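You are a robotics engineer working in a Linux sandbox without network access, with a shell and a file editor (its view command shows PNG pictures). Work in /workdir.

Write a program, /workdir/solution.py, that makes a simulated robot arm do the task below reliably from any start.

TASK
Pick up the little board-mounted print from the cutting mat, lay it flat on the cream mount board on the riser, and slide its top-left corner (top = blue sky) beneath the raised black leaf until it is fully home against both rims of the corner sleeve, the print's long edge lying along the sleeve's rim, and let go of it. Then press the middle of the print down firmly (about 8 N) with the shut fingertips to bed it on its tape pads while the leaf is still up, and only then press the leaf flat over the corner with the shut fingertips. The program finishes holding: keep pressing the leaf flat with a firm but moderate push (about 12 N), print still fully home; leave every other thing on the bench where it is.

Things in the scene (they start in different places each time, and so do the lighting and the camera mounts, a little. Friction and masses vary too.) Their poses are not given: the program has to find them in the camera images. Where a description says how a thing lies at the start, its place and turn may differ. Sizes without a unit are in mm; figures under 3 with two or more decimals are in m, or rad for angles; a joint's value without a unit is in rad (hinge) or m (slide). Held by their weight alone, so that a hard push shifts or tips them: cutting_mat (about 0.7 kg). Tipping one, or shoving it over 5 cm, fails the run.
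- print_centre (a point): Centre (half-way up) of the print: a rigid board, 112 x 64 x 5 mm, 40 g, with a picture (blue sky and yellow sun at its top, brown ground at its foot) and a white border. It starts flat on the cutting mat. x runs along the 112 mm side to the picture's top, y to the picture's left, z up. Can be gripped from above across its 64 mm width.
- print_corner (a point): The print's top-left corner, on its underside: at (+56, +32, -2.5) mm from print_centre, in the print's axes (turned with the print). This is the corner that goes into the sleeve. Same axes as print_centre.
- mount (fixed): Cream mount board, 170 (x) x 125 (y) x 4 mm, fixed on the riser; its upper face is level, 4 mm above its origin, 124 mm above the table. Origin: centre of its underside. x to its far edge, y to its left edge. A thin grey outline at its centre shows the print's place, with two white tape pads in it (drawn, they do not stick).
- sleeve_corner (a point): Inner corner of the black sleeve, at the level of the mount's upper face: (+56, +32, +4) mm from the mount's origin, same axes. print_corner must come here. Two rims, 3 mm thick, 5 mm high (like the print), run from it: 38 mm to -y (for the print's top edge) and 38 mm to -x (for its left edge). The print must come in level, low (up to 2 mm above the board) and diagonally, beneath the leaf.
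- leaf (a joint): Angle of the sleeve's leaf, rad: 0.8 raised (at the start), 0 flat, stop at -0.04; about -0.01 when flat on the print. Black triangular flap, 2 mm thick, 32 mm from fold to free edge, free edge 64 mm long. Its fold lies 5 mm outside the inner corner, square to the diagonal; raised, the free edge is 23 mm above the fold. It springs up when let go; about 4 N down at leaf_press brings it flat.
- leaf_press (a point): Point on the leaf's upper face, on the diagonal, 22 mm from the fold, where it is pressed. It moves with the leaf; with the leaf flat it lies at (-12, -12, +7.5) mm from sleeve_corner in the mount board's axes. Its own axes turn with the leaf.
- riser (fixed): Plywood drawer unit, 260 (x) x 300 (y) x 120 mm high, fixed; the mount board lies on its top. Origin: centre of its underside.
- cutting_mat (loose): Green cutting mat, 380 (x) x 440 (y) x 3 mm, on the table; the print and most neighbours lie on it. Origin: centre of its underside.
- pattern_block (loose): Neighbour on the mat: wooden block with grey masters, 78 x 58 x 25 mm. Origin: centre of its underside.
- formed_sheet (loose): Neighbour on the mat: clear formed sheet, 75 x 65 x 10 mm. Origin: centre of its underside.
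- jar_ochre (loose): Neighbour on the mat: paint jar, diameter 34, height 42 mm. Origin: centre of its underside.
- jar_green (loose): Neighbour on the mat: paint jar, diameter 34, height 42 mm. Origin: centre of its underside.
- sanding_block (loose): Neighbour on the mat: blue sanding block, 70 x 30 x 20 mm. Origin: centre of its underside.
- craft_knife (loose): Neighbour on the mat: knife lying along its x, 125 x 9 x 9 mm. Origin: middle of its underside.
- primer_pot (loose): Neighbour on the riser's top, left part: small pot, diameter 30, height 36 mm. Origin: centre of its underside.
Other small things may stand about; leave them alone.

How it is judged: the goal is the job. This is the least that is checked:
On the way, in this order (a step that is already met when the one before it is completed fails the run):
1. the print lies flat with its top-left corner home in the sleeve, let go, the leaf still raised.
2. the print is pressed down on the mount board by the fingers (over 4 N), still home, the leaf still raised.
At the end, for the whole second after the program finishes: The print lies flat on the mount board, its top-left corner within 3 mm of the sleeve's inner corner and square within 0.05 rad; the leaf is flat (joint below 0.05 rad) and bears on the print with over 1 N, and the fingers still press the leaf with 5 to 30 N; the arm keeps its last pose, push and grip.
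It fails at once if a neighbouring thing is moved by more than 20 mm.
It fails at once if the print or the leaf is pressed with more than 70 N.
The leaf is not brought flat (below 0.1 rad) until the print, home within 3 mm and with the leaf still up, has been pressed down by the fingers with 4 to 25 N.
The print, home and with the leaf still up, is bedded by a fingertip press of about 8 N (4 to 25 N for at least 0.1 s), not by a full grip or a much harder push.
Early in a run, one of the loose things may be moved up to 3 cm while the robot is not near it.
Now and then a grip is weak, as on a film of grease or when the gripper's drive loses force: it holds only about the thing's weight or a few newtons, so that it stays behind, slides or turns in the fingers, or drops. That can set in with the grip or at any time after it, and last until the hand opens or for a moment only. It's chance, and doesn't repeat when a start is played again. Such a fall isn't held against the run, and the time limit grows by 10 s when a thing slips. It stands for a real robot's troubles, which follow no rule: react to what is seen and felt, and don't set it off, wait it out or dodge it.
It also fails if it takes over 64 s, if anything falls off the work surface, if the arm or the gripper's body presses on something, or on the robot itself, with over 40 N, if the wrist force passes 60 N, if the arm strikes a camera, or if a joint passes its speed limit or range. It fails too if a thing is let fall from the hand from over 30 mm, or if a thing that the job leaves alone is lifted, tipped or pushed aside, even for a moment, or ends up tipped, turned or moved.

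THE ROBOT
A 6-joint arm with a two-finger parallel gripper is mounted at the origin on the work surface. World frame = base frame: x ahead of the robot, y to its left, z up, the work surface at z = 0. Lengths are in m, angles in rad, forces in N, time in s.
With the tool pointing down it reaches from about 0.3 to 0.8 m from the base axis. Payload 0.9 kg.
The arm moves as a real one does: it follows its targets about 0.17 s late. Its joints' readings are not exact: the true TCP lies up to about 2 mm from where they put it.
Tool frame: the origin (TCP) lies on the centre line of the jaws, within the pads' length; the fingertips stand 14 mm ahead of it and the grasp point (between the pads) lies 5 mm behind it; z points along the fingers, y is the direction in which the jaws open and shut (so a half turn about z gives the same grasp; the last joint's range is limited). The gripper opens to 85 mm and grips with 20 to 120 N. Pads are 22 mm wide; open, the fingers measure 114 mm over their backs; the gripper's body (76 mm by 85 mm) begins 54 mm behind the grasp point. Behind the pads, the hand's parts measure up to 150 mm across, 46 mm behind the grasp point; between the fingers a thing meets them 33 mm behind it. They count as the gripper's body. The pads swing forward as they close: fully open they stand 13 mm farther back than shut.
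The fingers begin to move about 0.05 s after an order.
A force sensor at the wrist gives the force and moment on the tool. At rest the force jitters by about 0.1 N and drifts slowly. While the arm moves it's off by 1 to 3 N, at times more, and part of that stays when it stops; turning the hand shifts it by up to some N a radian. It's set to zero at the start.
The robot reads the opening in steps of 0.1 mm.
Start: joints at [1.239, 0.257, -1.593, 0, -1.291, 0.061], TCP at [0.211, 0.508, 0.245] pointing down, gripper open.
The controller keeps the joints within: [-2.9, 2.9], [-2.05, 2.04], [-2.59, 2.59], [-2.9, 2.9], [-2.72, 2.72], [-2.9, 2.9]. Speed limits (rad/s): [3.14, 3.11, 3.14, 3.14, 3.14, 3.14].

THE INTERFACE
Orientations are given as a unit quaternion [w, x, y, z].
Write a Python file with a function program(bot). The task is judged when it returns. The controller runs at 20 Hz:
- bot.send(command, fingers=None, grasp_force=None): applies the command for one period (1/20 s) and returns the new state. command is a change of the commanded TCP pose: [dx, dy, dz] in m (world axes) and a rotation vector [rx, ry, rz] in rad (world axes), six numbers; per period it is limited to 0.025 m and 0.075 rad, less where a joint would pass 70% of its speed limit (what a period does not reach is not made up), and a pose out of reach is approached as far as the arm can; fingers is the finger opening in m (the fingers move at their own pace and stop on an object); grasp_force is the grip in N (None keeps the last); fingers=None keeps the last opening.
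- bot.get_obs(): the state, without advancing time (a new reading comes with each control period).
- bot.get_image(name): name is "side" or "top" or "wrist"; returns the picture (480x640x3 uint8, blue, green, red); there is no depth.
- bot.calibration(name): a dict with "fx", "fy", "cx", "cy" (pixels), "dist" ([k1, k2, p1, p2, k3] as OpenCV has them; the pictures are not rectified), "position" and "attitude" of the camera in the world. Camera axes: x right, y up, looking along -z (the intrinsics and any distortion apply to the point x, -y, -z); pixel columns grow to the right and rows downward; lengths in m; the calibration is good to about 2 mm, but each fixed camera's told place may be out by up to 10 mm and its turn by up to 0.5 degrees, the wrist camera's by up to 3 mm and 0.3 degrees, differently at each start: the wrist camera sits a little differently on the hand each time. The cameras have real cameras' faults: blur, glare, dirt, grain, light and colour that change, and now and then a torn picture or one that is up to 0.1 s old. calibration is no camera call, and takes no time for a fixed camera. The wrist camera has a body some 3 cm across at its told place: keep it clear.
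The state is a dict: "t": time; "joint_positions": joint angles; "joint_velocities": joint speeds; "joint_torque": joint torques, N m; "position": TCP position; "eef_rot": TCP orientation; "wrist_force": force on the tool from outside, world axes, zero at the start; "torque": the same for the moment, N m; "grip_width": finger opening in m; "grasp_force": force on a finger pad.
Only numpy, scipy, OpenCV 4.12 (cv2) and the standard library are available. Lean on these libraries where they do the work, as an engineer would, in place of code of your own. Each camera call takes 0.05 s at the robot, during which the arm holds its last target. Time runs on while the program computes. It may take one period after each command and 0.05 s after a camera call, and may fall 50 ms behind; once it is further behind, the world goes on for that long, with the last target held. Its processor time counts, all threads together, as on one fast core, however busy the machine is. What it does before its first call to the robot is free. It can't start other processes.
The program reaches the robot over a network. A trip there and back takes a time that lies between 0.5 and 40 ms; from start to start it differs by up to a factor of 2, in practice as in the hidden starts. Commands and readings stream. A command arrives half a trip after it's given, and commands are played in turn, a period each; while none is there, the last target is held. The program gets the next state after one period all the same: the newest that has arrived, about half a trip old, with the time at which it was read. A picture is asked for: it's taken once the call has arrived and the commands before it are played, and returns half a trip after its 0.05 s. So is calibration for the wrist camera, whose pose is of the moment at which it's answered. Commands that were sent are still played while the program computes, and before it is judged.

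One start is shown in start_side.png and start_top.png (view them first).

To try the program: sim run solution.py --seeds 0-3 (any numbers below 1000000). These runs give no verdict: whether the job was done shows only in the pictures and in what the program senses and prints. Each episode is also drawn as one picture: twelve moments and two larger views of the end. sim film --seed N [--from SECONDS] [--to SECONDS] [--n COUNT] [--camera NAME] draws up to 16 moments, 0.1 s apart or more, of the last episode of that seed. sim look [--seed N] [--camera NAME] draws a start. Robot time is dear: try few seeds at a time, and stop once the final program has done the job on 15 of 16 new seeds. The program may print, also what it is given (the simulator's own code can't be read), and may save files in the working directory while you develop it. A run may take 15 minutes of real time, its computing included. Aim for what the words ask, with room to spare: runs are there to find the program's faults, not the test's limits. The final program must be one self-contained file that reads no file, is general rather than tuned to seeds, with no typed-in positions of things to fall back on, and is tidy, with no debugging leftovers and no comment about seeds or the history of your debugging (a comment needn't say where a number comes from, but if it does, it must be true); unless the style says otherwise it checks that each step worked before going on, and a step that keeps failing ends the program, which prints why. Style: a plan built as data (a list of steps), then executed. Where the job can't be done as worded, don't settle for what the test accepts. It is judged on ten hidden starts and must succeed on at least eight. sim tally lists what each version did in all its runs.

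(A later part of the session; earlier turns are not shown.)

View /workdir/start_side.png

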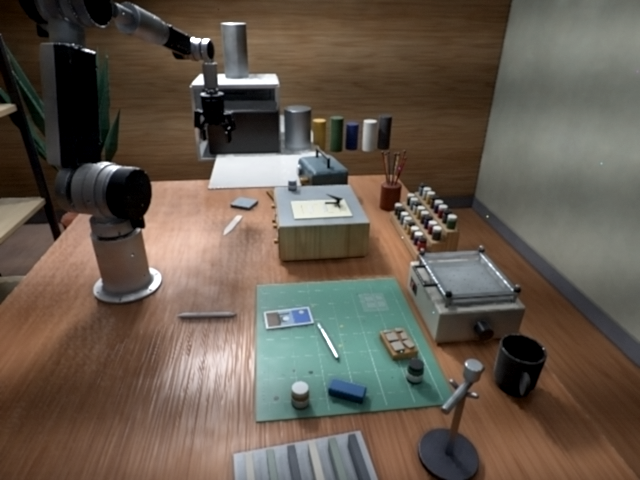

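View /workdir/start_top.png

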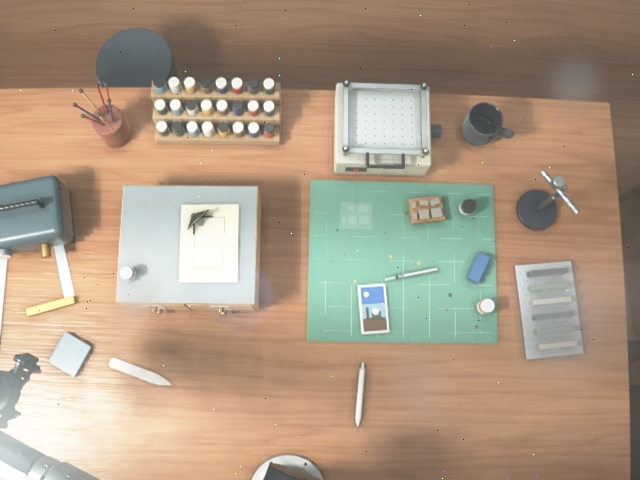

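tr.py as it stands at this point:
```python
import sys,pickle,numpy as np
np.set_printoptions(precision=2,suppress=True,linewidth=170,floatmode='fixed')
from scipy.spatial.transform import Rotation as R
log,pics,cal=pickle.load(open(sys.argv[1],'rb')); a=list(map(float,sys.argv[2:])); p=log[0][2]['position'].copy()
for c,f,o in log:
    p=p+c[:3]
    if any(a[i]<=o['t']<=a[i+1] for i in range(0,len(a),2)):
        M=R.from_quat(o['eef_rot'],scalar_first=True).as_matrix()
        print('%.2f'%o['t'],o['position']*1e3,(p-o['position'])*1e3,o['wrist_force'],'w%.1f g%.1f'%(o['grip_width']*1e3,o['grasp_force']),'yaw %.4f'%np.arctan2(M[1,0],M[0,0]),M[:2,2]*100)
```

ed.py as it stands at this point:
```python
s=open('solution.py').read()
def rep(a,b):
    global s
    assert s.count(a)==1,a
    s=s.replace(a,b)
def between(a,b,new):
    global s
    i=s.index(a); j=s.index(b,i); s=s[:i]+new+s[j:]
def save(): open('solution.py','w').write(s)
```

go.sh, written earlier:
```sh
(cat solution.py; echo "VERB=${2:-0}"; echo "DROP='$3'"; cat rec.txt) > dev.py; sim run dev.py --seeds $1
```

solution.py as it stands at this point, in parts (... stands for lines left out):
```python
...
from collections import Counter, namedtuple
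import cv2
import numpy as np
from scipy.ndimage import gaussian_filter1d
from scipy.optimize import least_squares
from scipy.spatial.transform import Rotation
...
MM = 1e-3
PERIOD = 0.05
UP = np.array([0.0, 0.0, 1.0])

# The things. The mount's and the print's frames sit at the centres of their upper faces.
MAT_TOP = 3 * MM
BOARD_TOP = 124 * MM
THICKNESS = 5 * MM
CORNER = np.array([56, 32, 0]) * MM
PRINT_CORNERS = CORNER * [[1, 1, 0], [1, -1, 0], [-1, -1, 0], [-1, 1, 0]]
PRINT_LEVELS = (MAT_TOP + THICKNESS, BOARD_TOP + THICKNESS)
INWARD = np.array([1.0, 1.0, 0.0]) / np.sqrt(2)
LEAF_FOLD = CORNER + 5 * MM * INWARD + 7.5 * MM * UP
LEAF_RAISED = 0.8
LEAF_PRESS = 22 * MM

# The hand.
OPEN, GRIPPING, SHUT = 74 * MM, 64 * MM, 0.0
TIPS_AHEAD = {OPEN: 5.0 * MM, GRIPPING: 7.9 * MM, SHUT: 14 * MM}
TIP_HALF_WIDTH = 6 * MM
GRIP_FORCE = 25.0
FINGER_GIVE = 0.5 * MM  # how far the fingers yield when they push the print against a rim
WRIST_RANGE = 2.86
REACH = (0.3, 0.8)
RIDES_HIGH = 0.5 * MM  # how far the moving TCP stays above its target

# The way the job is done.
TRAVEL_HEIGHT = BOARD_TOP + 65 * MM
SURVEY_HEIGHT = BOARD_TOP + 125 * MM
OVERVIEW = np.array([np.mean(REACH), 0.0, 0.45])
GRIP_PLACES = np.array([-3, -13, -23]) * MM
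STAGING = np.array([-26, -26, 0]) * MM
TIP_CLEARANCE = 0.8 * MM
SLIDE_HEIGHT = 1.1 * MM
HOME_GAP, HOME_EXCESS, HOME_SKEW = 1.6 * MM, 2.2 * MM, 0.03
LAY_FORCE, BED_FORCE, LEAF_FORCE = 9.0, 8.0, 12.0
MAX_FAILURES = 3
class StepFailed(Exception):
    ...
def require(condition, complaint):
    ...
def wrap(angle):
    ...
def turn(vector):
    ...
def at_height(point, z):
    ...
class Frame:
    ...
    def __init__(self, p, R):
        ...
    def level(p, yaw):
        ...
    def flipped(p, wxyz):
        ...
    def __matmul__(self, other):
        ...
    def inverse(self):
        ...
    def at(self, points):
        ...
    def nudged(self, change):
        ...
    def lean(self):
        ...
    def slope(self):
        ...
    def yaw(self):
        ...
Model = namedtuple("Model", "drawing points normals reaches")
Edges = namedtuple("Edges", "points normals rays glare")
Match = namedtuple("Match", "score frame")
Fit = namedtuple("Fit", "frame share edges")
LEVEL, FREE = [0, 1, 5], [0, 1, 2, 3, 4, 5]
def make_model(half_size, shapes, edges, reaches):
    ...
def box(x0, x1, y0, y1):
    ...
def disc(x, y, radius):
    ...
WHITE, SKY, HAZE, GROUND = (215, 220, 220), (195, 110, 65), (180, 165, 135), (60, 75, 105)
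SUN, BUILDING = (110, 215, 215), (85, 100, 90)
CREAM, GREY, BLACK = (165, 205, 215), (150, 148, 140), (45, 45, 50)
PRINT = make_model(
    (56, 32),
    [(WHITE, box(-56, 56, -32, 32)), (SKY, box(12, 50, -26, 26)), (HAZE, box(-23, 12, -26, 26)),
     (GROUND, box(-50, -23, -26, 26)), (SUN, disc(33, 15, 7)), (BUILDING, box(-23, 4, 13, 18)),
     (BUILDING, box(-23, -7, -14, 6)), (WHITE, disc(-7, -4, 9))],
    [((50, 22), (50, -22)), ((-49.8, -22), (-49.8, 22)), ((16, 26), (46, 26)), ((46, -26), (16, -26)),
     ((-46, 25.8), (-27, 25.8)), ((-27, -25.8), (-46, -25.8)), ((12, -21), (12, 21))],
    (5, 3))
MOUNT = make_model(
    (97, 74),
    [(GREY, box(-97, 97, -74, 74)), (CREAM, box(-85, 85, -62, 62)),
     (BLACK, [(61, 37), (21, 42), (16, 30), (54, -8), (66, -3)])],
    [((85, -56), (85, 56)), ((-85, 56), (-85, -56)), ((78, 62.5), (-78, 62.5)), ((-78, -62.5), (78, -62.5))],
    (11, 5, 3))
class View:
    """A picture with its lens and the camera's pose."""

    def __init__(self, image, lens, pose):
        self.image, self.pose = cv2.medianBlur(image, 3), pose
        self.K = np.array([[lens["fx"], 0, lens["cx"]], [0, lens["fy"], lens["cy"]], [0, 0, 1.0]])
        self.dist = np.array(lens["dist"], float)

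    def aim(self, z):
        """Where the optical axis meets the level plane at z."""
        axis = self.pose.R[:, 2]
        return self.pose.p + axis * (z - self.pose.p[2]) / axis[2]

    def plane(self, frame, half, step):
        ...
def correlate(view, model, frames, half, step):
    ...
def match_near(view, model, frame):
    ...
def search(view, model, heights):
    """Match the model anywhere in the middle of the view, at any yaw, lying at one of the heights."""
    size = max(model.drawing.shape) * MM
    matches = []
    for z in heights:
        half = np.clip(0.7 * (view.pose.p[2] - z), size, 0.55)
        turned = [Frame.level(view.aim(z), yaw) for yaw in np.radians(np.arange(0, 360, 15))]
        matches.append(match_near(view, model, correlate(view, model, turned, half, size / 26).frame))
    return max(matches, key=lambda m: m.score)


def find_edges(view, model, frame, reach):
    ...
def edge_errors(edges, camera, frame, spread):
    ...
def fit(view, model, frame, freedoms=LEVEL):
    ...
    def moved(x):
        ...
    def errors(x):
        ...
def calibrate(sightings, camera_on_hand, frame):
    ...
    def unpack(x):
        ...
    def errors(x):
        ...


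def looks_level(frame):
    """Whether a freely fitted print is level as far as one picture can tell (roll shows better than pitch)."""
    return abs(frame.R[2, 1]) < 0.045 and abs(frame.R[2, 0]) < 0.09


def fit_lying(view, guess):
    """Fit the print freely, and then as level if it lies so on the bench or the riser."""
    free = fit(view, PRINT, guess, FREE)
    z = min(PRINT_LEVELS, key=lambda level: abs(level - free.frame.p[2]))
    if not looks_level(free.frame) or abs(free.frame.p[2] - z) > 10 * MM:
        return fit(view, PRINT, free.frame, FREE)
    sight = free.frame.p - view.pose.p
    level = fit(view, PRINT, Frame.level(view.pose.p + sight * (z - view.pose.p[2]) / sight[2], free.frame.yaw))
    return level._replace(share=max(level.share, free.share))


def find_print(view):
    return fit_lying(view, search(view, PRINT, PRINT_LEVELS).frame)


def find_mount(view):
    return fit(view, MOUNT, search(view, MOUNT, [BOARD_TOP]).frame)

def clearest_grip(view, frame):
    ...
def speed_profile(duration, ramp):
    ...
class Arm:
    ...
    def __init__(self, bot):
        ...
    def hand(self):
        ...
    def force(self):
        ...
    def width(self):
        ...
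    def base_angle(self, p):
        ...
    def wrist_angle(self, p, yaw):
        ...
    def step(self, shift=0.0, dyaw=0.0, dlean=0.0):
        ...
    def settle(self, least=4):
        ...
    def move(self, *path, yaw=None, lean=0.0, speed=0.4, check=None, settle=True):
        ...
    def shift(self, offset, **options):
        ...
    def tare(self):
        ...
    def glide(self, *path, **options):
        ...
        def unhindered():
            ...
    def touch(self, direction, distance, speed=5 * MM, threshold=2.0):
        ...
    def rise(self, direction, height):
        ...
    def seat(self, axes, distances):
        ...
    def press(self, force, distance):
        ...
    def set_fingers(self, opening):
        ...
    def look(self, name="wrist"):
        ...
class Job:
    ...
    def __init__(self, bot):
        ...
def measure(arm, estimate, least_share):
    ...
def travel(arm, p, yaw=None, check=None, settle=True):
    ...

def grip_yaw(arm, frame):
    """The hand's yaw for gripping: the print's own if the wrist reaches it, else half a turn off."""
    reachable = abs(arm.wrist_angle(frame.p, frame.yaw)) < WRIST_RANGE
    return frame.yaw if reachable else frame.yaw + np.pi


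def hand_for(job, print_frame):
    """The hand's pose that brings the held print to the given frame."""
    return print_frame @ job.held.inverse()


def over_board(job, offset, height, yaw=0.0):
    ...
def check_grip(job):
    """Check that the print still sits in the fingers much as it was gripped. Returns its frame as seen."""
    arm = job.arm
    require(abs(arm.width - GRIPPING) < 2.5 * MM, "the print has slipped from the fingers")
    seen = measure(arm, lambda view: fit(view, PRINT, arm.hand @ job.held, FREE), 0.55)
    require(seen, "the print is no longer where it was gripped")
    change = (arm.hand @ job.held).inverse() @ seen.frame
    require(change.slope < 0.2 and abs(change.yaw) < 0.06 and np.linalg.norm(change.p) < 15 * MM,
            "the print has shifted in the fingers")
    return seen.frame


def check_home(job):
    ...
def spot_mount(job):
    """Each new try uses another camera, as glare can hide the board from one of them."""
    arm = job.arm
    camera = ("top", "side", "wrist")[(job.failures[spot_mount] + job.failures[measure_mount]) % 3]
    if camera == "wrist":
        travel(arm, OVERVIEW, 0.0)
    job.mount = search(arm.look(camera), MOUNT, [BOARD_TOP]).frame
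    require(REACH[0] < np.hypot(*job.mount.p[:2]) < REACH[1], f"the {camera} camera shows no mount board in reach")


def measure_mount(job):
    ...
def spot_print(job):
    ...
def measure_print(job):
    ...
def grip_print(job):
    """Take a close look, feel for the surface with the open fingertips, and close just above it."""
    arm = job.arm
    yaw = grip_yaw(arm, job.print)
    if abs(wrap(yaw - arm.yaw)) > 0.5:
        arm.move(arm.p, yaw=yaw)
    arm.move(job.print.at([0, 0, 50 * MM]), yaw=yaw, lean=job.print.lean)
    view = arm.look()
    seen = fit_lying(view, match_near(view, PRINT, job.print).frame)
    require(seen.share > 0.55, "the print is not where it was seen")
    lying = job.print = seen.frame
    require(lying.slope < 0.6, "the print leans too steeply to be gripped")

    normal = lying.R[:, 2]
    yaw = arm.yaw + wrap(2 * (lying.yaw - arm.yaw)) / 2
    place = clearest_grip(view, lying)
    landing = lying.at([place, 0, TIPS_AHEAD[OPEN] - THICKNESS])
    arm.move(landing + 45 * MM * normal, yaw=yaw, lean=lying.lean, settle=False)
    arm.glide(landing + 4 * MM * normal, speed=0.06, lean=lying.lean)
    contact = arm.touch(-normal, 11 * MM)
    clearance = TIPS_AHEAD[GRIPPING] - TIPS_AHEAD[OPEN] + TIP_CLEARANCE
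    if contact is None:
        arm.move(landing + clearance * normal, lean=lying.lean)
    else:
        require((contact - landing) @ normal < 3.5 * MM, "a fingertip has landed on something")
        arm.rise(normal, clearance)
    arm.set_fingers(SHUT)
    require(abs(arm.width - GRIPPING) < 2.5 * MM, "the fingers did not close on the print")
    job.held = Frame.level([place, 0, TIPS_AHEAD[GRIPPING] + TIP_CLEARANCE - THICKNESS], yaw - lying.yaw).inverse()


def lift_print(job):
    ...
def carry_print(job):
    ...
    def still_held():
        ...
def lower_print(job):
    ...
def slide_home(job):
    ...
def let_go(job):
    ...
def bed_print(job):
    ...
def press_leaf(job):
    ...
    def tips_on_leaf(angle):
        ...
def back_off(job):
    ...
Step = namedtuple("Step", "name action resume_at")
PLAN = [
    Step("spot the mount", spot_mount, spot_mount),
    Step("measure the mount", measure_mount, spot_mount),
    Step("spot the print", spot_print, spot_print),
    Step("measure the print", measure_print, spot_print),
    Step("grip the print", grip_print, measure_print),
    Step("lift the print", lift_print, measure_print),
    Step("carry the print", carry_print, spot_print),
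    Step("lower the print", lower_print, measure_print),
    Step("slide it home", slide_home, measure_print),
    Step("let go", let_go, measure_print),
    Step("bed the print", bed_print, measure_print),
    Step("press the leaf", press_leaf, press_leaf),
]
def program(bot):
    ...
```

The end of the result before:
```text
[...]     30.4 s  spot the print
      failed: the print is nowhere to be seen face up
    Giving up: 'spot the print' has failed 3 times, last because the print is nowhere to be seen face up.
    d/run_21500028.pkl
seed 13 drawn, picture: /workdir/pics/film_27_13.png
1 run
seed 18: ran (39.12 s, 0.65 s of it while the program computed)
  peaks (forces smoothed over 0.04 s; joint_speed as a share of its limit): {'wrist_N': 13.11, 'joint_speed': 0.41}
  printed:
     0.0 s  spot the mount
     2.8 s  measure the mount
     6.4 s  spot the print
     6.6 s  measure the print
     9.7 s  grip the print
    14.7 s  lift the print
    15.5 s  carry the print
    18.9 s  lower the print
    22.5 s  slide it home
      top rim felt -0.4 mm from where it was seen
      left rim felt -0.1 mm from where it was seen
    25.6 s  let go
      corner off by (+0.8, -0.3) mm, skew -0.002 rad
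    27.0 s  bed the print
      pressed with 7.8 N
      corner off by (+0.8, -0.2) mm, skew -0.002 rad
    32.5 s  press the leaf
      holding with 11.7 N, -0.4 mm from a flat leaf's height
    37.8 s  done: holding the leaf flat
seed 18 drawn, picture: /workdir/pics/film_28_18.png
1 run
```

```bash
cd /workdir; python3 -c "
import pickle,cv2,numpy as np
I=[]
for n,idx in (('21495903',(7,8,9)),('21500028',(7,8,9)),('21493915',(12,13,14))):
    p=pickle.load(open(f'd/run_{n}.pkl','rb'))[1]; print(len(p)); I.append(np.hstack([p[min(i,len(p)-1)][1] for i in idx]))
cv2.imwrite('m.png',np.vstack(I))"; sim film --seed 12 --from 14.4 --to 19.6 --n 12 --camera side; python3 tr.py d/run_21493915.pkl 24.5 30 | cut -c1-112 | awk 'NR%4==0'
```

View /workdir/m.png

```text
9
34
21
picture: /workdir/pics/part_0_12.png
24.68 [533.74 112.70 166.38] [ -0.37   0.51 -12.77] [-2.65 -2.21 -0.22] w74.0 g0.0 yaw 0.0104 [1.35 7.26]
24.88 [533.57 113.55 153.61] [ -0.08   0.51 -11.67] [-2.37 -1.76 -0.82] w74.0 g0.0 yaw 0.0100 [1.13 7.21]
25.08 [533.47 114.27 142.81] [ 0.05 -0.01 -3.79] [-2.57 -1.98 -0.44] w74.0 g0.0 yaw 0.0105 [1.04 7.19]
25.28 [533.64 114.51 139.98] [-0.12 -0.25 -0.96] [-2.36 -2.10 -0.19] w74.0 g0.0 yaw 0.0107 [1.09 7.20]
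25.48 [533.72 114.54 139.80] [-0.20 -0.27 -0.78] [-2.31 -2.12 -0.12] w74.0 g0.0 yaw 0.0108 [1.13 7.20]
25.68 [533.69 114.56 139.45] [-0.16 -0.22 -1.44] [-2.28 -2.16 -0.19] w74.0 g0.0 yaw 0.0108 [1.12 7.20]
25.88 [533.65 114.61 138.49] [-0.11 -0.20 -1.47] [-2.46 -2.39 -0.40] w74.0 g0.0 yaw 0.0108 [1.10 7.20]
26.08 [533.65 114.68 137.49] [-0.10 -0.20 -1.47] [-2.42 -2.17 -0.39] w74.0 g0.0 yaw 0.0108 [1.09 7.20]
26.28 [533.66 114.75 136.50] [-0.11 -0.20 -1.47] [-2.43 -2.02 -0.19] w74.0 g0.0 yaw 0.0108 [1.09 7.20]
26.48 [533.68 114.83 135.51] [-0.12 -0.20 -1.48] [-2.30 -1.97 -0.16] w74.0 g0.0 yaw 0.0108 [1.09 7.20]
26.68 [533.68 114.89 134.50] [-0.11 -0.20 -1.48] [-2.35 -2.26 -0.39] w74.0 g0.0 yaw 0.0108 [1.09 7.20]
26.88 [533.69 114.97 133.51] [-0.10 -0.20 -1.48] [-2.33 -1.94 -0.19] w74.0 g0.0 yaw 0.0108 [1.09 7.20]
27.08 [533.69 115.04 132.51] [-0.10 -0.20 -1.47] [-2.40 -2.27 -0.10] w74.0 g0.0 yaw 0.0108 [1.09 7.20]
27.28 [533.71 115.11 131.52] [-0.11 -0.20 -1.48] [-2.68 -2.17 -0.13] w74.0 g0.0 yaw 0.0108 [1.09 7.20]
27.48 [533.72 115.19 130.52] [-0.10 -0.20 -1.48] [-2.40 -2.06 -0.05] w74.0 g0.0 yaw 0.0108 [1.09 7.20]
27.68 [533.73 115.26 129.53] [-0.10 -0.20 -1.48] [-2.36 -2.00 -0.29] w74.0 g0.0 yaw 0.0108 [1.09 7.20]
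27.88 [533.71 115.31 128.71] [-0.08 -0.25 -0.67] [-2.34 -2.20 -0.44] w74.0 g0.0 yaw 0.0108 [1.08 7.20]
28.08 [531.50 114.89 129.68] [ 2.02 -0.60  9.03] [-3.30 -2.36 -1.13] w74.0 g0.0 yaw 0.0114 [0.43 7.07]
28.28 [532.55 115.26 136.66] [ 0.97 -0.97  2.06] [-2.40 -2.37 -0.41] w74.0 g0.0 yaw 0.0121 [0.81 7.21]
28.48 [533.05 115.41 138.40] [ 0.47 -1.12  0.31] [-2.45 -2.23 -0.23] w74.0 g0.0 yaw 0.0123 [0.96 7.25]
28.68 [533.28 115.47 138.95] [ 0.24 -1.18 -0.23] [-2.42 -2.09 -0.57] w74.0 g0.0 yaw 0.0119 [1.03 7.27]
28.88 [533.81 115.16 139.80] [-0.29 -0.87 -1.08] [-3.82 -5.82 13.18] w49.9 g7.2 yaw 0.0122 [1.14 7.19]
29.08 [536.20 114.56 142.80] [-2.68 -0.27 -4.08] [-2.32 -5.73 16.03] w19.6 g8.4 yaw 0.0118 [1.77 7.18]
29.28 [536.10 114.59 142.70] [-2.58 -0.30 -3.98] [-2.46 -2.72  2.47] w0.0 g1.6 yaw 0.0118 [1.75 7.19]
29.48 [535.25 114.45 143.07] [ 0.85  0.13 -0.39] [-2.61 -2.39 -0.60] w0.0 g0.0 yaw 0.0119 [1.39 7.12]
29.68 [536.15 114.85 144.32] [-0.05 -0.27 -1.64] [-2.42 -2.45 -0.09] w0.0 g0.0 yaw 0.0117 [1.33 7.17]
29.88 [536.10 114.99 143.50] [ 0.00 -0.41 -0.81] [-2.51 -2.25 -0.43] w0.0 g0.0 yaw 0.0115 [1.14 7.18]
```

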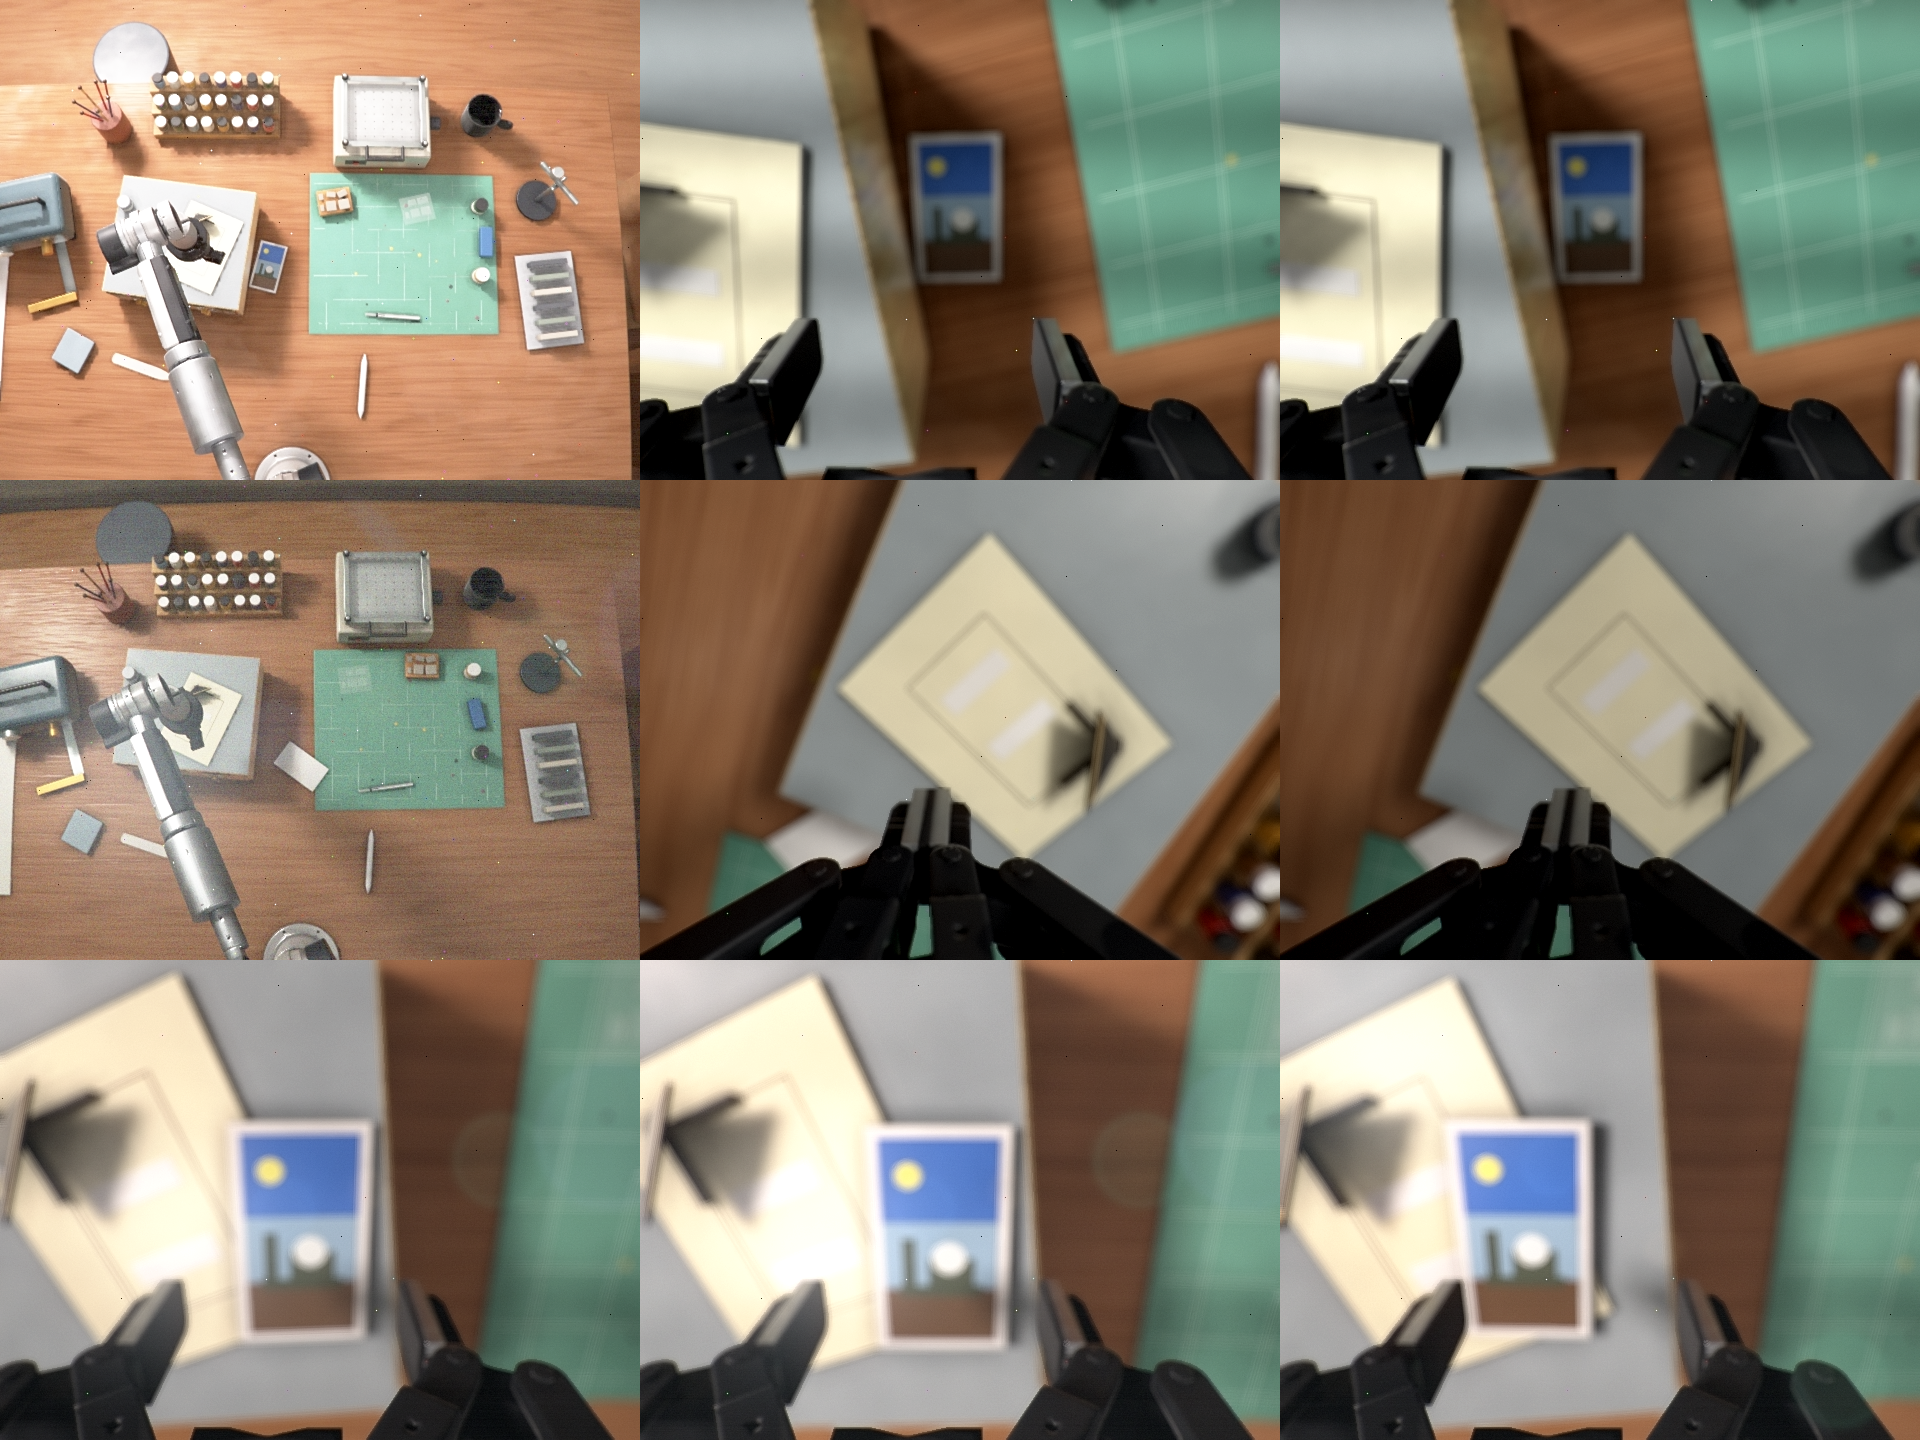

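```bash
cd /workdir; python3 - <<'E'
from ed import *
between('def fit_lying','def find_print','''def fit_lying(view, guess):
    """Fit the print freely. One picture gives its height poorly, so take that from the surface it is on."""
    free = fit(view, PRINT, guess, FREE)
    z = min(PRINT_LEVELS, key=lambda level: abs(level - free.frame.p[2]))
    if free.frame.slope > 0.15 or abs(free.frame.p[2] - z) > 12 * MM:
        return fit(view, PRINT, free.frame, FREE)
    if not looks_level(free.frame):
        return free._replace(frame=Frame(view.toward(free.frame.p, z + CORNER[1] * free.frame.slope), free.frame.R))
    level = fit(view, PRINT, Frame.level(view.toward(free.frame.p, z), free.frame.yaw))
    return level._replace(share=max(level.share, free.share))


''')
between('    def aim(self','    def plane','''    def toward(self, point, z):
        """Where the line of sight through point meets the level plane at z."""
        sight = point - self.pose.p
        return self.pose.p + sight * (z - self.pose.p[2]) / sight[2]

''')
rep('''        turned = [Frame.level(view.aim(z), yaw) for''','''        middle = view.toward(view.pose.at([0, 0, 1]), z)
        turned = [Frame.level(middle, yaw) for''')
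rep('''    arm.move(job.print.at([0, 0, 50 * MM]), yaw=yaw, lean=job.print.lean)
''','''    above = job.print.at([0, 0, 50 * MM])
    room = room_beside_riser(job)
    require(room > 0, "the print lies too close to the riser for the hand to reach it")
    if room < 60 * MM:
        arm.move(at_height(above, arm.p[2]), yaw=yaw, lean=job.print.lean)
        arm.glide(above, speed=0.03, lean=job.print.lean)
    else:
        arm.move(above, yaw=yaw, lean=job.print.lean)
''')
rep('''def hand_for(job''','''def room_beside_riser(job):
    """The most room there can be between the riser and a hand that grips the print on the bench."""
    if job.print.p[2] > BOARD_TOP - 20 * MM:
        return np.inf
    apart = job.print.inverse().at(at_height(job.mount.p, job.print.p[2]))[:2]
    distance = np.linalg.norm(apart)
    return distance - BOARD_RADIUS - HAND_HALF_SIZE @ np.abs(apart) / distance


def hand_for(job''')
rep('THICKNESS = 5 * MM\n','BOARD_RADIUS = np.hypot(85, 62.5) * MM\nTHICKNESS = 5 * MM\n')
rep('TIP_HALF_WIDTH = 6 * MM\n','TIP_HALF_WIDTH = 6 * MM\nHAND_HALF_SIZE = np.array([38, 75]) * MM\n')
rep('arm.touch(-normal, 11 * MM)','arm.touch(-normal, 14 * MM)')
rep('''    arm = job.arm
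    for place in (arm.p, job.mount.p, job.start):
        if place is not arm.p or arm.p[2] < TRAVEL_HEIGHT + 20 * MM:
            travel''','''    arm = job.arm
    arm.fingers = OPEN
    for place in (arm.p, job.mount.p, job.start):
        if np.linalg.norm(arm.p - at_height(place, SURVEY_HEIGHT)) > 30 * MM:
            travel''')
save()
E
sh go.sh 12 0 'y>-.05' | tail -14; sh go.sh 9 0 'y>.02' | tail -30; sed -n '/^# ---.* arm/,$p' solution.py
```

```text
    15.9 s  spot the print
    17.1 s  measure the print
    18.9 s  grip the print
      failed: the print lies too close to the riser for the hand to reach it
    19.3 s  measure the print
    20.1 s  grip the print
      failed: the print lies too close to the riser for the hand to reach it
    20.5 s  measure the print
    21.0 s  grip the print
      failed: the print lies too close to the riser for the hand to reach it
    Giving up: 'grip the print' has failed 3 times, last because the print lies too close to the riser for the hand to reach it.
    d/run_21511988.pkl
seed 12 drawn, picture: /workdir/pics/film_29_12.png
1 run
          cal [-0.39  2.34  0.33] [ 0.04  0.07 -0.02] [566.3 190.7 124. ] 0.410
    12.6 s  spot the print
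    12.8 s  measure the print
    15.6 s  grip the print
          grip at -0.003
    20.6 s  lift the print
    21.4 s  carry the print
          INJECTED DROP 22.9167 [0.54 0.03 0.19]
      failed: the print has dropped
    24.7 s  spot the print
    26.1 s  measure the print
    27.5 s  grip the print
          grip at -0.023
    33.2 s  lift the print
    34.0 s  carry the print
    35.6 s  lower the print
    39.7 s  slide it home
      top rim felt -0.7 mm from where it was seen
      left rim felt +0.3 mm from where it was seen
    42.8 s  let go
      corner off by (+0.8, -0.7) mm, skew -0.012 rad
    44.0 s  bed the print
      pressed with 7.7 N
      corner off by (+0.8, -0.7) mm, skew -0.013 rad
    49.6 s  press the leaf
      holding with 11.7 N, -0.4 mm from a flat leaf's height
    55.0 s  done: holding the leaf flat
    d/run_21516207.pkl
seed 9 drawn, picture: /workdir/pics/film_30_9.png
1 run
# --------------------------------------------------------------------- arm

def speed_profile(duration, ramp):
    """The shares of a move made in successive periods: ramp up, cruise for the rest, ramp down."""
    weights = np.convolve(np.ones(max(int(np.ceil(duration / PERIOD)), ramp)), np.ones(ramp))
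    return weights / weights.sum()


class Arm:
    """Motion, touch and pictures. The target is a position, an unwrapped yaw and a lean."""

    def __init__(self, bot):
        self.bot, self.state = bot, bot.get_obs()
        self.lens = bot.calibration("wrist")
        self.camera = self.hand.inverse() @ Frame.flipped(self.lens["position"], self.lens["attitude"])
        self.p, self.lean = self.hand.p, self.hand.lean
        base, wrist = self.state["joint_positions"][[0, 5]]
        self.yaw = base - wrist + wrap(self.hand.yaw - base + wrist)
        self.side_offset = np.hypot(*self.p[:2]) * np.sin(base - np.arctan2(self.p[1], self.p[0]))
        self.fingers = OPEN
        self.force_zero = np.zeros(3)

    @property
    def hand(self):
        return Frame.flipped(self.state["position"], self.state["eef_rot"])

    @property
    def force(self):
        return self.state["wrist_force"] - self.force_zero

    @property
    def width(self):
        return self.state["grip_width"]

    def base_angle(self, p):
        return np.arctan2(p[1], p[0]) + np.arcsin(self.side_offset / np.hypot(p[0], p[1]))

    def wrist_angle(self, p, yaw):
        """The last joint's angle for the hand pointing down at p with this yaw."""
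        return wrap(self.base_angle(p) - yaw)

    def step(self, shift=0.0, dyaw=0.0, dlean=0.0):
        before = turn(self.lean) @ turn(self.yaw * UP)
        self.p, self.yaw, self.lean = self.p + shift, self.yaw + dyaw, self.lean + dlean
        rotation = Rotation.from_matrix(turn(self.lean) @ turn(self.yaw * UP) @ before.T).as_rotvec()
        self.state = self.bot.send(np.r_[np.zeros(3) + shift, rotation], self.fingers, GRIP_FORCE)

    def settle(self, least=4):
        """Wait until the arm has all but stopped."""
        for count in range(20):
            before = self.state["position"]
            self.step()
            if (count >= least and np.linalg.norm(self.state["position"] - before) < 0.15 * MM
                    and np.abs(self.state["joint_velocities"]).max() < 0.02):
                return

    def move(self, *path, yaw=None, lean=0.0, speed=0.4, check=None, settle=True):
        """Pass through the points with rounded corners, turning meanwhile; check runs each period."""
        yaw = self.yaw if yaw is None else self.base_angle(path[-1]) - np.clip(
            self.wrist_angle(path[-1], yaw), -WRIST_RANGE, WRIST_RANGE)
        dyaw, dlean = yaw - self.yaw, lean - self.lean
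        dwrist = self.base_angle(path[-1]) - self.base_angle(self.p) - dyaw
        angle = max(np.hypot(dyaw, np.linalg.norm(dlean)), 0.9 * abs(dwrist))
        parts = [(0, np.outer(speed_profile(angle / 1.35, 4 if angle > 0.01 else 1), np.r_[0, 0, 0, dyaw, dlean]))]
        start = 0
        for leg in np.diff([self.p, *path], axis=0):
            length = np.linalg.norm(leg)
            ramp = int(np.clip(np.sqrt(length / 1.5) / PERIOD, 1, 6))
            shares = speed_profile(length / speed, ramp)
            parts.append((start, np.outer(shares, np.r_[leg, 0, 0, 0, 0])))
            start += len(shares) - ramp // 2
        steps = np.zeros((max(first + len(part) for first, part in parts), 7))
        for first, part in parts:
            steps[first:first + len(part)] += part
        for step in steps:
            self.step(step[:3], step[3], step[4:])
            if check:
                check()
        if settle:
            self.settle()

    def shift(self, offset, **options):
        self.move(self.p + offset, lean=self.lean, **options)

    def tare(self):
        readings = []
        for _ in range(3):
            self.step()
            readings.append(self.state["wrist_force"])
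        self.force_zero = np.mean(readings, axis=0)

    def glide(self, *path, **options):
        """A move that should meet nothing; it stops if it does."""
        def unhindered():
            if np.linalg.norm(self.force) > 8:
                self.move(self.hand.p, lean=self.lean)
                raise StepFailed("the hand met something on its way")

        self.force_zero = self.state["wrist_force"]
        self.move(*path, check=unhindered, **options)

    def touch(self, direction, distance, speed=5 * MM, threshold=2.0):
        """Creep until something pushes back. Returns the TCP position there, or None."""
        self.tare()
        moving = int(distance / (speed * PERIOD))
        for count in range(moving + 4):
            self.step(direction * speed * PERIOD * (count < moving))
            if -self.force @ direction > threshold:
                return self.hand.p
        return None

    def rise(self, direction, height):
        """Back off a contact by a few millimetres, and wait for the joints to come unstuck."""
        start = self.hand.p
        self.shift(((start - self.p) @ direction + height) * direction, settle=False)
        for _ in range(25):
            self.step()
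            if (self.hand.p - start) @ direction > height - 0.5 * MM:
                break
        self.settle(least=1)
        require((self.hand.p - start) @ direction > height - 1.2 * MM, "the hand has not come clear of the surface")

    def seat(self, axes, distances):
        """Creep along two axes, each until a stop is felt or its distance is spent. Says which were felt."""
        self.tare()
        start, steady = self.hand.p, 0
        for _ in range(70):
            load = -axes @ self.force
            felt = load > 1.5 + 0.4 * np.abs(load[::-1])  # more than friction on the other stop explains
            finished = felt | (axes @ (self.hand.p - start) > distances)
            steady = steady + 1 if finished.all() else 0
            if steady >= 5 or load.max() > 16:
                break
            self.step(3 * MM * PERIOD * ~finished @ axes)
        return felt

    def press(self, force, distance):
        """Push down until the force has stayed near the given one for 0.4 s."""
        floor, steady = self.p[2] - distance, 0
        for _ in range(120):
            lack = force - self.force[2]
            steady = steady + 1 if -2.5 < lack < 0.8 else 0
            if steady >= 8:
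                return
            require(self.p[2] > floor, "nothing pushes back")
            self.step(-UP * np.clip(0.02 * lack, -0.2, 0.2) * MM * (steady == 0))
        raise StepFailed("the push does not settle")

    def set_fingers(self, opening):
        """Order an opening and wait until the fingers stand still."""
        self.fingers = opening
        for count in range(30):
            before = self.width
            self.step()
            if count >= 4 and abs(self.width - before) < 0.15 * MM:
                return

    def look(self, name="wrist"):
        image = self.bot.get_image(name)
        self.state = self.bot.get_obs()
        if name == "wrist":
            return View(image, self.lens, self.hand @ self.camera)
        told = self.bot.calibration(name)
        return View(image, told, Frame.flipped(told["position"], told["attitude"]))


# ------------------------------------------------------------------- steps

class Job:
    """The arm and what is known of the scene."""

    def __init__(self, bot):
        self.arm = Arm(bot)
        self.start = self.arm.p
        self.mount = None        # the mount's frame
        self.print = None        # the print's frame where it last lay
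        self.held = None         # the print's frame in the hand's
        self.rest_height = None  # TCP height with the held print on the board
        self.bed_height = None   # TCP height with the shut fingertips on the print
        self.failures = Counter()


def measure(arm, estimate, least_share):
    """Apply estimate (view -> Fit) to wrist pictures until one fits well; None if none does."""
    for _ in range(2):
        result = estimate(arm.look())
        if result.share >= least_share:
            return result
    return None


def travel(arm, p, yaw=None, check=None, settle=True):
    """Go to p by way of a height that clears everything on the bench."""
    z = max(p[2], TRAVEL_HEIGHT)
    if arm.p[2] < TRAVEL_HEIGHT - 5 * MM:
        arm.move(at_height(arm.p, min(arm.p[2] + 55 * MM, z)), check=check, settle=False)
    arm.move(at_height(arm.p, max(arm.p[2], TRAVEL_HEIGHT)), at_height(p, z), p, yaw=yaw, check=check, settle=settle)


def grip_yaw(arm, frame):
    """The hand's yaw for gripping: the print's own if the wrist reaches it, else half a turn off."""
    reachable = abs(arm.wrist_angle(frame.p, frame.yaw)) < WRIST_RANGE
    return frame.yaw if reachable else frame.yaw + np.pi


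def room_beside_riser(job):
    """The most room there can be between the riser and a hand that grips the print on the bench."""
    if job.print.p[2] > BOARD_TOP - 20 * MM:
        return np.inf
    apart = job.print.inverse().at(at_height(job.mount.p, job.print.p[2]))[:2]
    distance = np.linalg.norm(apart)
    return distance - BOARD_RADIUS - HAND_HALF_SIZE @ np.abs(apart) / distance


def hand_for(job, print_frame):
    """The hand's pose that brings the held print to the given frame."""
    return print_frame @ job.held.inverse()


def over_board(job, offset, height, yaw=0.0):
    """The frame of a print that floats this high over the board, offset from home."""
    return job.mount @ Frame.level(offset + (THICKNESS + height) * UP, yaw)


def check_grip(job):
    """Check that the print still sits in the fingers much as it was gripped. Returns its frame as seen."""
    arm = job.arm
    require(abs(arm.width - GRIPPING) < 2.5 * MM, "the print has slipped from the fingers")
    seen = measure(arm, lambda view: fit(view, PRINT, arm.hand @ job.held, FREE), 0.55)
    require(seen, "the print is no longer where it was gripped")
    change = (arm.hand @ job.held).inverse() @ seen.frame
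    require(change.slope < 0.2 and abs(change.yaw) < 0.06 and np.linalg.norm(change.p) < 15 * MM,
            "the print has shifted in the fingers")
    return seen.frame


def check_home(job):
    """Check from above that the print lies home in the sleeve."""
    arm, home = job.arm, over_board(job, np.zeros(3), 0)
    seen = measure(arm, lambda view: fit_lying(view, home), 0.5)
    require(seen, "the print is not seen in its place")
    job.print = seen.frame
    require(seen.frame.slope < 0.01, "the print does not lie flat")
    gap = ((home.inverse() @ seen.frame).at(CORNER) - CORNER)[:2]
    skew = wrap(seen.frame.yaw - home.yaw)
    print(f"  corner off by ({gap[0] / MM:+.1f}, {gap[1] / MM:+.1f}) mm, skew {skew:+.3f} rad")
    require(np.linalg.norm(np.minimum(gap, 0)) < HOME_GAP and gap.max() < HOME_EXCESS and abs(skew) < HOME_SKEW,
            "the print is not home")


def spot_mount(job):
    """Each new try uses another camera, as glare can hide the board from one of them."""
    arm = job.arm
    camera = ("top", "side", "wrist")[(job.failures[spot_mount] + job.failures[measure_mount]) % 3]
    if camera == "wrist":
        travel(arm, OVERVIEW, 0.0)
    job.mount = search(arm.look(camera), MOUNT, [BOARD_TOP]).frame
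    require(REACH[0] < np.hypot(*job.mount.p[:2]) < REACH[1], f"the {camera} camera shows no mount board in reach")


def measure_mount(job):
    """Two looks with the hand turned between them give both the mount's pose and the camera's seat."""
    arm, sightings = job.arm, []
    for twist, height in ((1.0, SURVEY_HEIGHT), (0.0, SURVEY_HEIGHT - 25 * MM)):
        yaw = job.mount.yaw + twist * np.sign(wrap(arm.yaw - job.mount.yaw))
        travel(arm, at_height(job.mount.p, height), yaw)
        seen = measure(arm, find_mount, 0.55)
        require(seen, "the wrist camera does not make out the mount board")
        job.mount = seen.frame
        sightings.append((arm.hand, seen.edges))
    arm.camera, job.mount = calibrate(sightings, arm.camera, job.mount)


def spot_print(job):
    """Look for the print from where the arm is, and then with the arm out of the way."""
    arm = job.arm
    arm.fingers = OPEN
    for place in (arm.p, job.mount.p, job.start):
        if np.linalg.norm(arm.p - at_height(place, SURVEY_HEIGHT)) > 30 * MM:
            travel(arm, at_height(place, SURVEY_HEIGHT))
        found = search(arm.look("top"), PRINT, PRINT_LEVELS)
        if found.score < 0.75:
            found = measure(arm, find_print, 0.6)
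        if found:
            job.print = found.frame
            return
    raise StepFailed("the print is nowhere to be seen face up")


def measure_print(job):
    arm = job.arm
    arm.fingers = OPEN
    travel(arm, at_height(job.print.p, TRAVEL_HEIGHT), grip_yaw(arm, job.print))
    seen = measure(arm, find_print, 0.6)
    require(seen, "the wrist camera does not make out the print")
    job.print = seen.frame


def grip_print(job):
    """Take a close look, feel for the surface with the open fingertips, and close just above it."""
    arm = job.arm
    yaw = grip_yaw(arm, job.print)
    if abs(wrap(yaw - arm.yaw)) > 0.5:
        arm.move(arm.p, yaw=yaw)
    above = job.print.at([0, 0, 50 * MM])
    room = room_beside_riser(job)
    require(room > 0, "the print lies too close to the riser for the hand to reach it")
    if room < 60 * MM:
        arm.move(at_height(above, arm.p[2]), yaw=yaw, lean=job.print.lean)
        arm.glide(above, speed=0.03, lean=job.print.lean)
    else:
        arm.move(above, yaw=yaw, lean=job.print.lean)
    view = arm.look()
    seen = fit_lying(view, match_near(view, PRINT, job.print).frame)
    require(seen.share > 0.55, "the print is not where it was seen")
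    lying = job.print = seen.frame
    require(lying.slope < 0.6, "the print leans too steeply to be gripped")

    normal = lying.R[:, 2]
    yaw = arm.yaw + wrap(2 * (lying.yaw - arm.yaw)) / 2
    place = clearest_grip(view, lying)
    landing = lying.at([place, 0, TIPS_AHEAD[OPEN] - THICKNESS])
    arm.move(landing + 45 * MM * normal, yaw=yaw, lean=lying.lean, settle=False)
    arm.glide(landing + 4 * MM * normal, speed=0.06, lean=lying.lean)
    contact = arm.touch(-normal, 14 * MM)
    clearance = TIPS_AHEAD[GRIPPING] - TIPS_AHEAD[OPEN] + TIP_CLEARANCE
    if contact is None:
        arm.move(landing + clearance * normal, lean=lying.lean)
    else:
        require((contact - landing) @ normal < 3.5 * MM, "a fingertip has landed on something")
        arm.rise(normal, clearance)
    arm.set_fingers(SHUT)
    require(abs(arm.width - GRIPPING) < 2.5 * MM, "the fingers did not close on the print")
    job.held = Frame.level([place, 0, TIPS_AHEAD[GRIPPING] + TIP_CLEARANCE - THICKNESS], yaw - lying.yaw).inverse()


def lift_print(job):
    """Lift a little, first backing out from under the leaf if need be, and see that the print came."""
    arm, height = job.arm, 24 * MM
    if np.linalg.norm(job.print.at(PRINT_CORNERS) - job.mount.at(CORNER), axis=1).min() < 27 * MM:
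        arm.shift(job.mount.R @ STAGING + 6 * MM * UP, speed=0.06, settle=False)
        height -= 6 * MM
    arm.shift(height * UP, speed=0.08)
    check_grip(job)


def carry_print(job):
    """Bring the print over the board, short of the leaf."""
    arm = job.arm

    def still_held():
        require(arm.width > 3 * MM, "the print has dropped")

    goal = over_board(job, STAGING, 12 * MM)
    if abs(job.held.yaw) > np.pi / 2:
        # Held end for end: park it at a yaw that the wrist can reach from both ends.
        wrist = arm.wrist_angle(goal.p, job.mount.yaw)
        least = np.pi - WRIST_RANGE + 0.05
        goal = over_board(job, STAGING, 12 * MM, wrist - np.copysign(max(abs(wrist), least), wrist))
    hand = hand_for(job, goal)
    if np.linalg.norm(hand.p - arm.p) < 25 * MM and abs(wrap(hand.yaw - arm.yaw)) < 0.5:
        arm.move(hand.p, yaw=hand.yaw)
    else:
        travel(arm, at_height(hand.p, TRAVEL_HEIGHT), hand.yaw, check=still_held, settle=False)
        arm.move(hand.p, speed=0.2, check=still_held)
    job.print = goal @ Frame.level(-12 * MM * UP, 0)


def lower_print(job):
    """Lay the print on the board, firmly enough to level it in the fingers, and lift it clear again."""
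    arm = job.arm
    require(looks_level(check_grip(job)), "the print sits aslant in the fingers")
    resting = hand_for(job, job.print).p
    arm.glide(resting + 3 * MM * UP, speed=0.05)
    arm.tare()
    arm.press(LAY_FORCE, 10 * MM)
    require(arm.hand.p[2] < resting[2] + 2.3 * MM, "the print does not come down flat on the board")
    require(abs(job.held.yaw) < np.pi / 2, "the wrist could only reach the print end for end")
    job.rest_height = arm.hand.p[2]
    arm.rise(UP, 5 * MM)

    guess = Frame.level(at_height(job.print.p, job.print.p[2] + arm.hand.p[2] - job.rest_height), job.print.yaw)
    seen = measure(arm, lambda view: fit(view, PRINT, match_near(view, PRINT, guess).frame), 0.45)
    require(seen, "the print is not seen level over the board")
    job.held = Frame.level(arm.hand.inverse().at(seen.frame.p), 0)  # the pads keep it square
    require(job.held.p[0] > -3 * MM, "the fingers hold the print too near its top to clear the rim")


def slide_home(job):
    """Slide in diagonally until both rims are felt, and correct the mount's place by them."""
    arm = job.arm
    short, leeway = 2.2 * MM, 3 * MM
    hand = hand_for(job, over_board(job, np.array([-short, -short, 0]), 0))
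    end = at_height(hand.p, job.rest_height + SLIDE_HEIGHT - RIDES_HIGH)
    # Come down on a shallow slope before the leaf: no joint then has to reverse close to the board.
    arm.glide(end - 18 * MM * job.mount.R @ INWARD, end, speed=0.03, yaw=hand.yaw)
    axes = job.mount.R[:, :2].T
    felt = arm.seat(axes, short + leeway)
    past = axes @ (arm.hand.p - hand.p) - short - FINGER_GIVE
    for rim, was_felt, distance in zip(("top", "left"), felt, past):
        print(f"  {rim} rim {'felt' if was_felt else 'not felt'} {distance / MM:+.1f} mm from where it was seen")
    job.mount.p += (felt * np.clip(past, -1.2 * MM, 1.2 * MM)) @ axes
    job.print = over_board(job, np.zeros(3), 0)


def let_go(job):
    arm = job.arm
    arm.set_fingers(OPEN)
    require(arm.width > OPEN - 2 * MM, "the fingers did not open")
    arm.shift(10 * MM * UP, speed=0.06, settle=False)
    arm.move(job.mount.at([0, 0, 55 * MM]))
    check_home(job)


def bed_print(job):
    arm = job.arm
    arm.set_fingers(SHUT)
    on_print = job.print.p + TIPS_AHEAD[SHUT] * UP
    arm.glide(on_print + 3.5 * MM * UP, speed=0.08)
    arm.tare()
    arm.press(BED_FORCE, 9 * MM)
    job.bed_height = arm.hand.p[2]
    print(f"  pressed with {arm.force[2]:.1f} N")
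    # Swing the fingertips off toward the corner, so that any drag on the print is into the rims.
    toward = job.mount.R @ CORNER / np.linalg.norm(CORNER)
    arm.move(arm.p + (3 * toward + 5 * UP) * MM, lean=0.012 * np.cross(toward, UP), speed=0.02, settle=False)
    arm.move(arm.p + 10 * MM * UP, lean=arm.lean, speed=0.05, settle=False)
    arm.move(job.mount.at([0, 0, 55 * MM]), settle=False)
    arm.set_fingers(OPEN)
    check_home(job)


def press_leaf(job):
    """Follow the leaf's arc down with the fingertips, so that they need not slide on it, and hold."""
    arm = job.arm
    radius = LEAF_PRESS + TIP_HALF_WIDTH

    def tips_on_leaf(angle):
        tips = LEAF_FOLD - (radius * np.cos(angle) - TIP_HALF_WIDTH) * INWARD + radius * np.sin(angle) * UP
        return at_height(job.mount.at(tips), job.bed_height + tips[2] - THICKNESS)

    above = tips_on_leaf(LEAF_RAISED) + 12 * MM * UP
    arm.fingers = SHUT
    arm.move(at_height(above, arm.p[2]), above, yaw=job.mount.yaw - np.pi / 4)
    require(arm.width < 1 * MM, "the fingers did not shut")
    arm.tare()
    arm.move(tips_on_leaf(LEAF_RAISED), speed=0.03, settle=False)
    for stride in np.diff([tips_on_leaf(angle) for angle in np.linspace(LEAF_RAISED, 0.06, 26)], axis=0):
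        sideways = at_height(arm.force, 0)
        arm.step(stride + 0.03 * MM * (sideways - np.clip(sideways, -1.0, 1.0)))
        require(np.linalg.norm(arm.force) < 20, "the leaf does not give way")
    arm.settle()
    arm.press(LEAF_FORCE, 7 * MM)
    rise = arm.hand.p[2] - tips_on_leaf(0)[2]
    print(f"  holding with {arm.force[2]:.1f} N, {rise / MM:+.1f} mm from a flat leaf's height")
    require(-1.5 * MM < rise < 1.0 * MM, "the fingertips do not rest on a flat leaf")


def back_off(job):
    """After a failed step: set down whatever is still in the fingers, and rise clear."""
    arm = job.arm
    arm.move(arm.hand.p, lean=arm.lean)
    if arm.fingers == SHUT and arm.width > 3 * MM:
        if arm.p[2] > job.print.p[2] + 10 * MM:
            arm.touch(-UP, 30 * MM, speed=12 * MM, threshold=3.0)
        arm.set_fingers(OPEN)
    if arm.p[2] < TRAVEL_HEIGHT:
        arm.shift(15 * MM * arm.hand.R[:, 2], speed=0.1, settle=False)
        arm.move(at_height(arm.p, max(arm.p[2], TRAVEL_HEIGHT)), settle=False)


Step = namedtuple("Step", "name action resume_at")

PLAN = [
    Step("spot the mount", spot_mount, spot_mount),
    Step("measure the mount", measure_mount, spot_mount),
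    Step("spot the print", spot_print, spot_print),
    Step("measure the print", measure_print, spot_print),
    Step("grip the print", grip_print, measure_print),
    Step("lift the print", lift_print, measure_print),
    Step("carry the print", carry_print, spot_print),
    Step("lower the print", lower_print, measure_print),
    Step("slide it home", slide_home, measure_print),
    Step("let go", let_go, measure_print),
    Step("bed the print", bed_print, measure_print),
    Step("press the leaf", press_leaf, press_leaf),
]


def program(bot):
    job = Job(bot)
    actions = [step.action for step in PLAN]
    index = 0
    while index < len(PLAN):
        step = PLAN[index]
        print(f"{job.arm.state['t']:4.1f} s  {step.name}")
        try:
            step.action(job)
            index += 1
        except StepFailed as reason:
            print(f"  failed: {reason}")
            job.failures[step.action] += 1
            back_off(job)
            if job.failures[step.action] >= MAX_FAILURES:
                print(f"Giving up: '{step.name}' has failed {MAX_FAILURES} times, last because {reason}.")
                return
            index = actions.index(step.resume_at)
    print(f"{job.arm.state['t']:4.1f} s  done: holding the leaf flat")
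```

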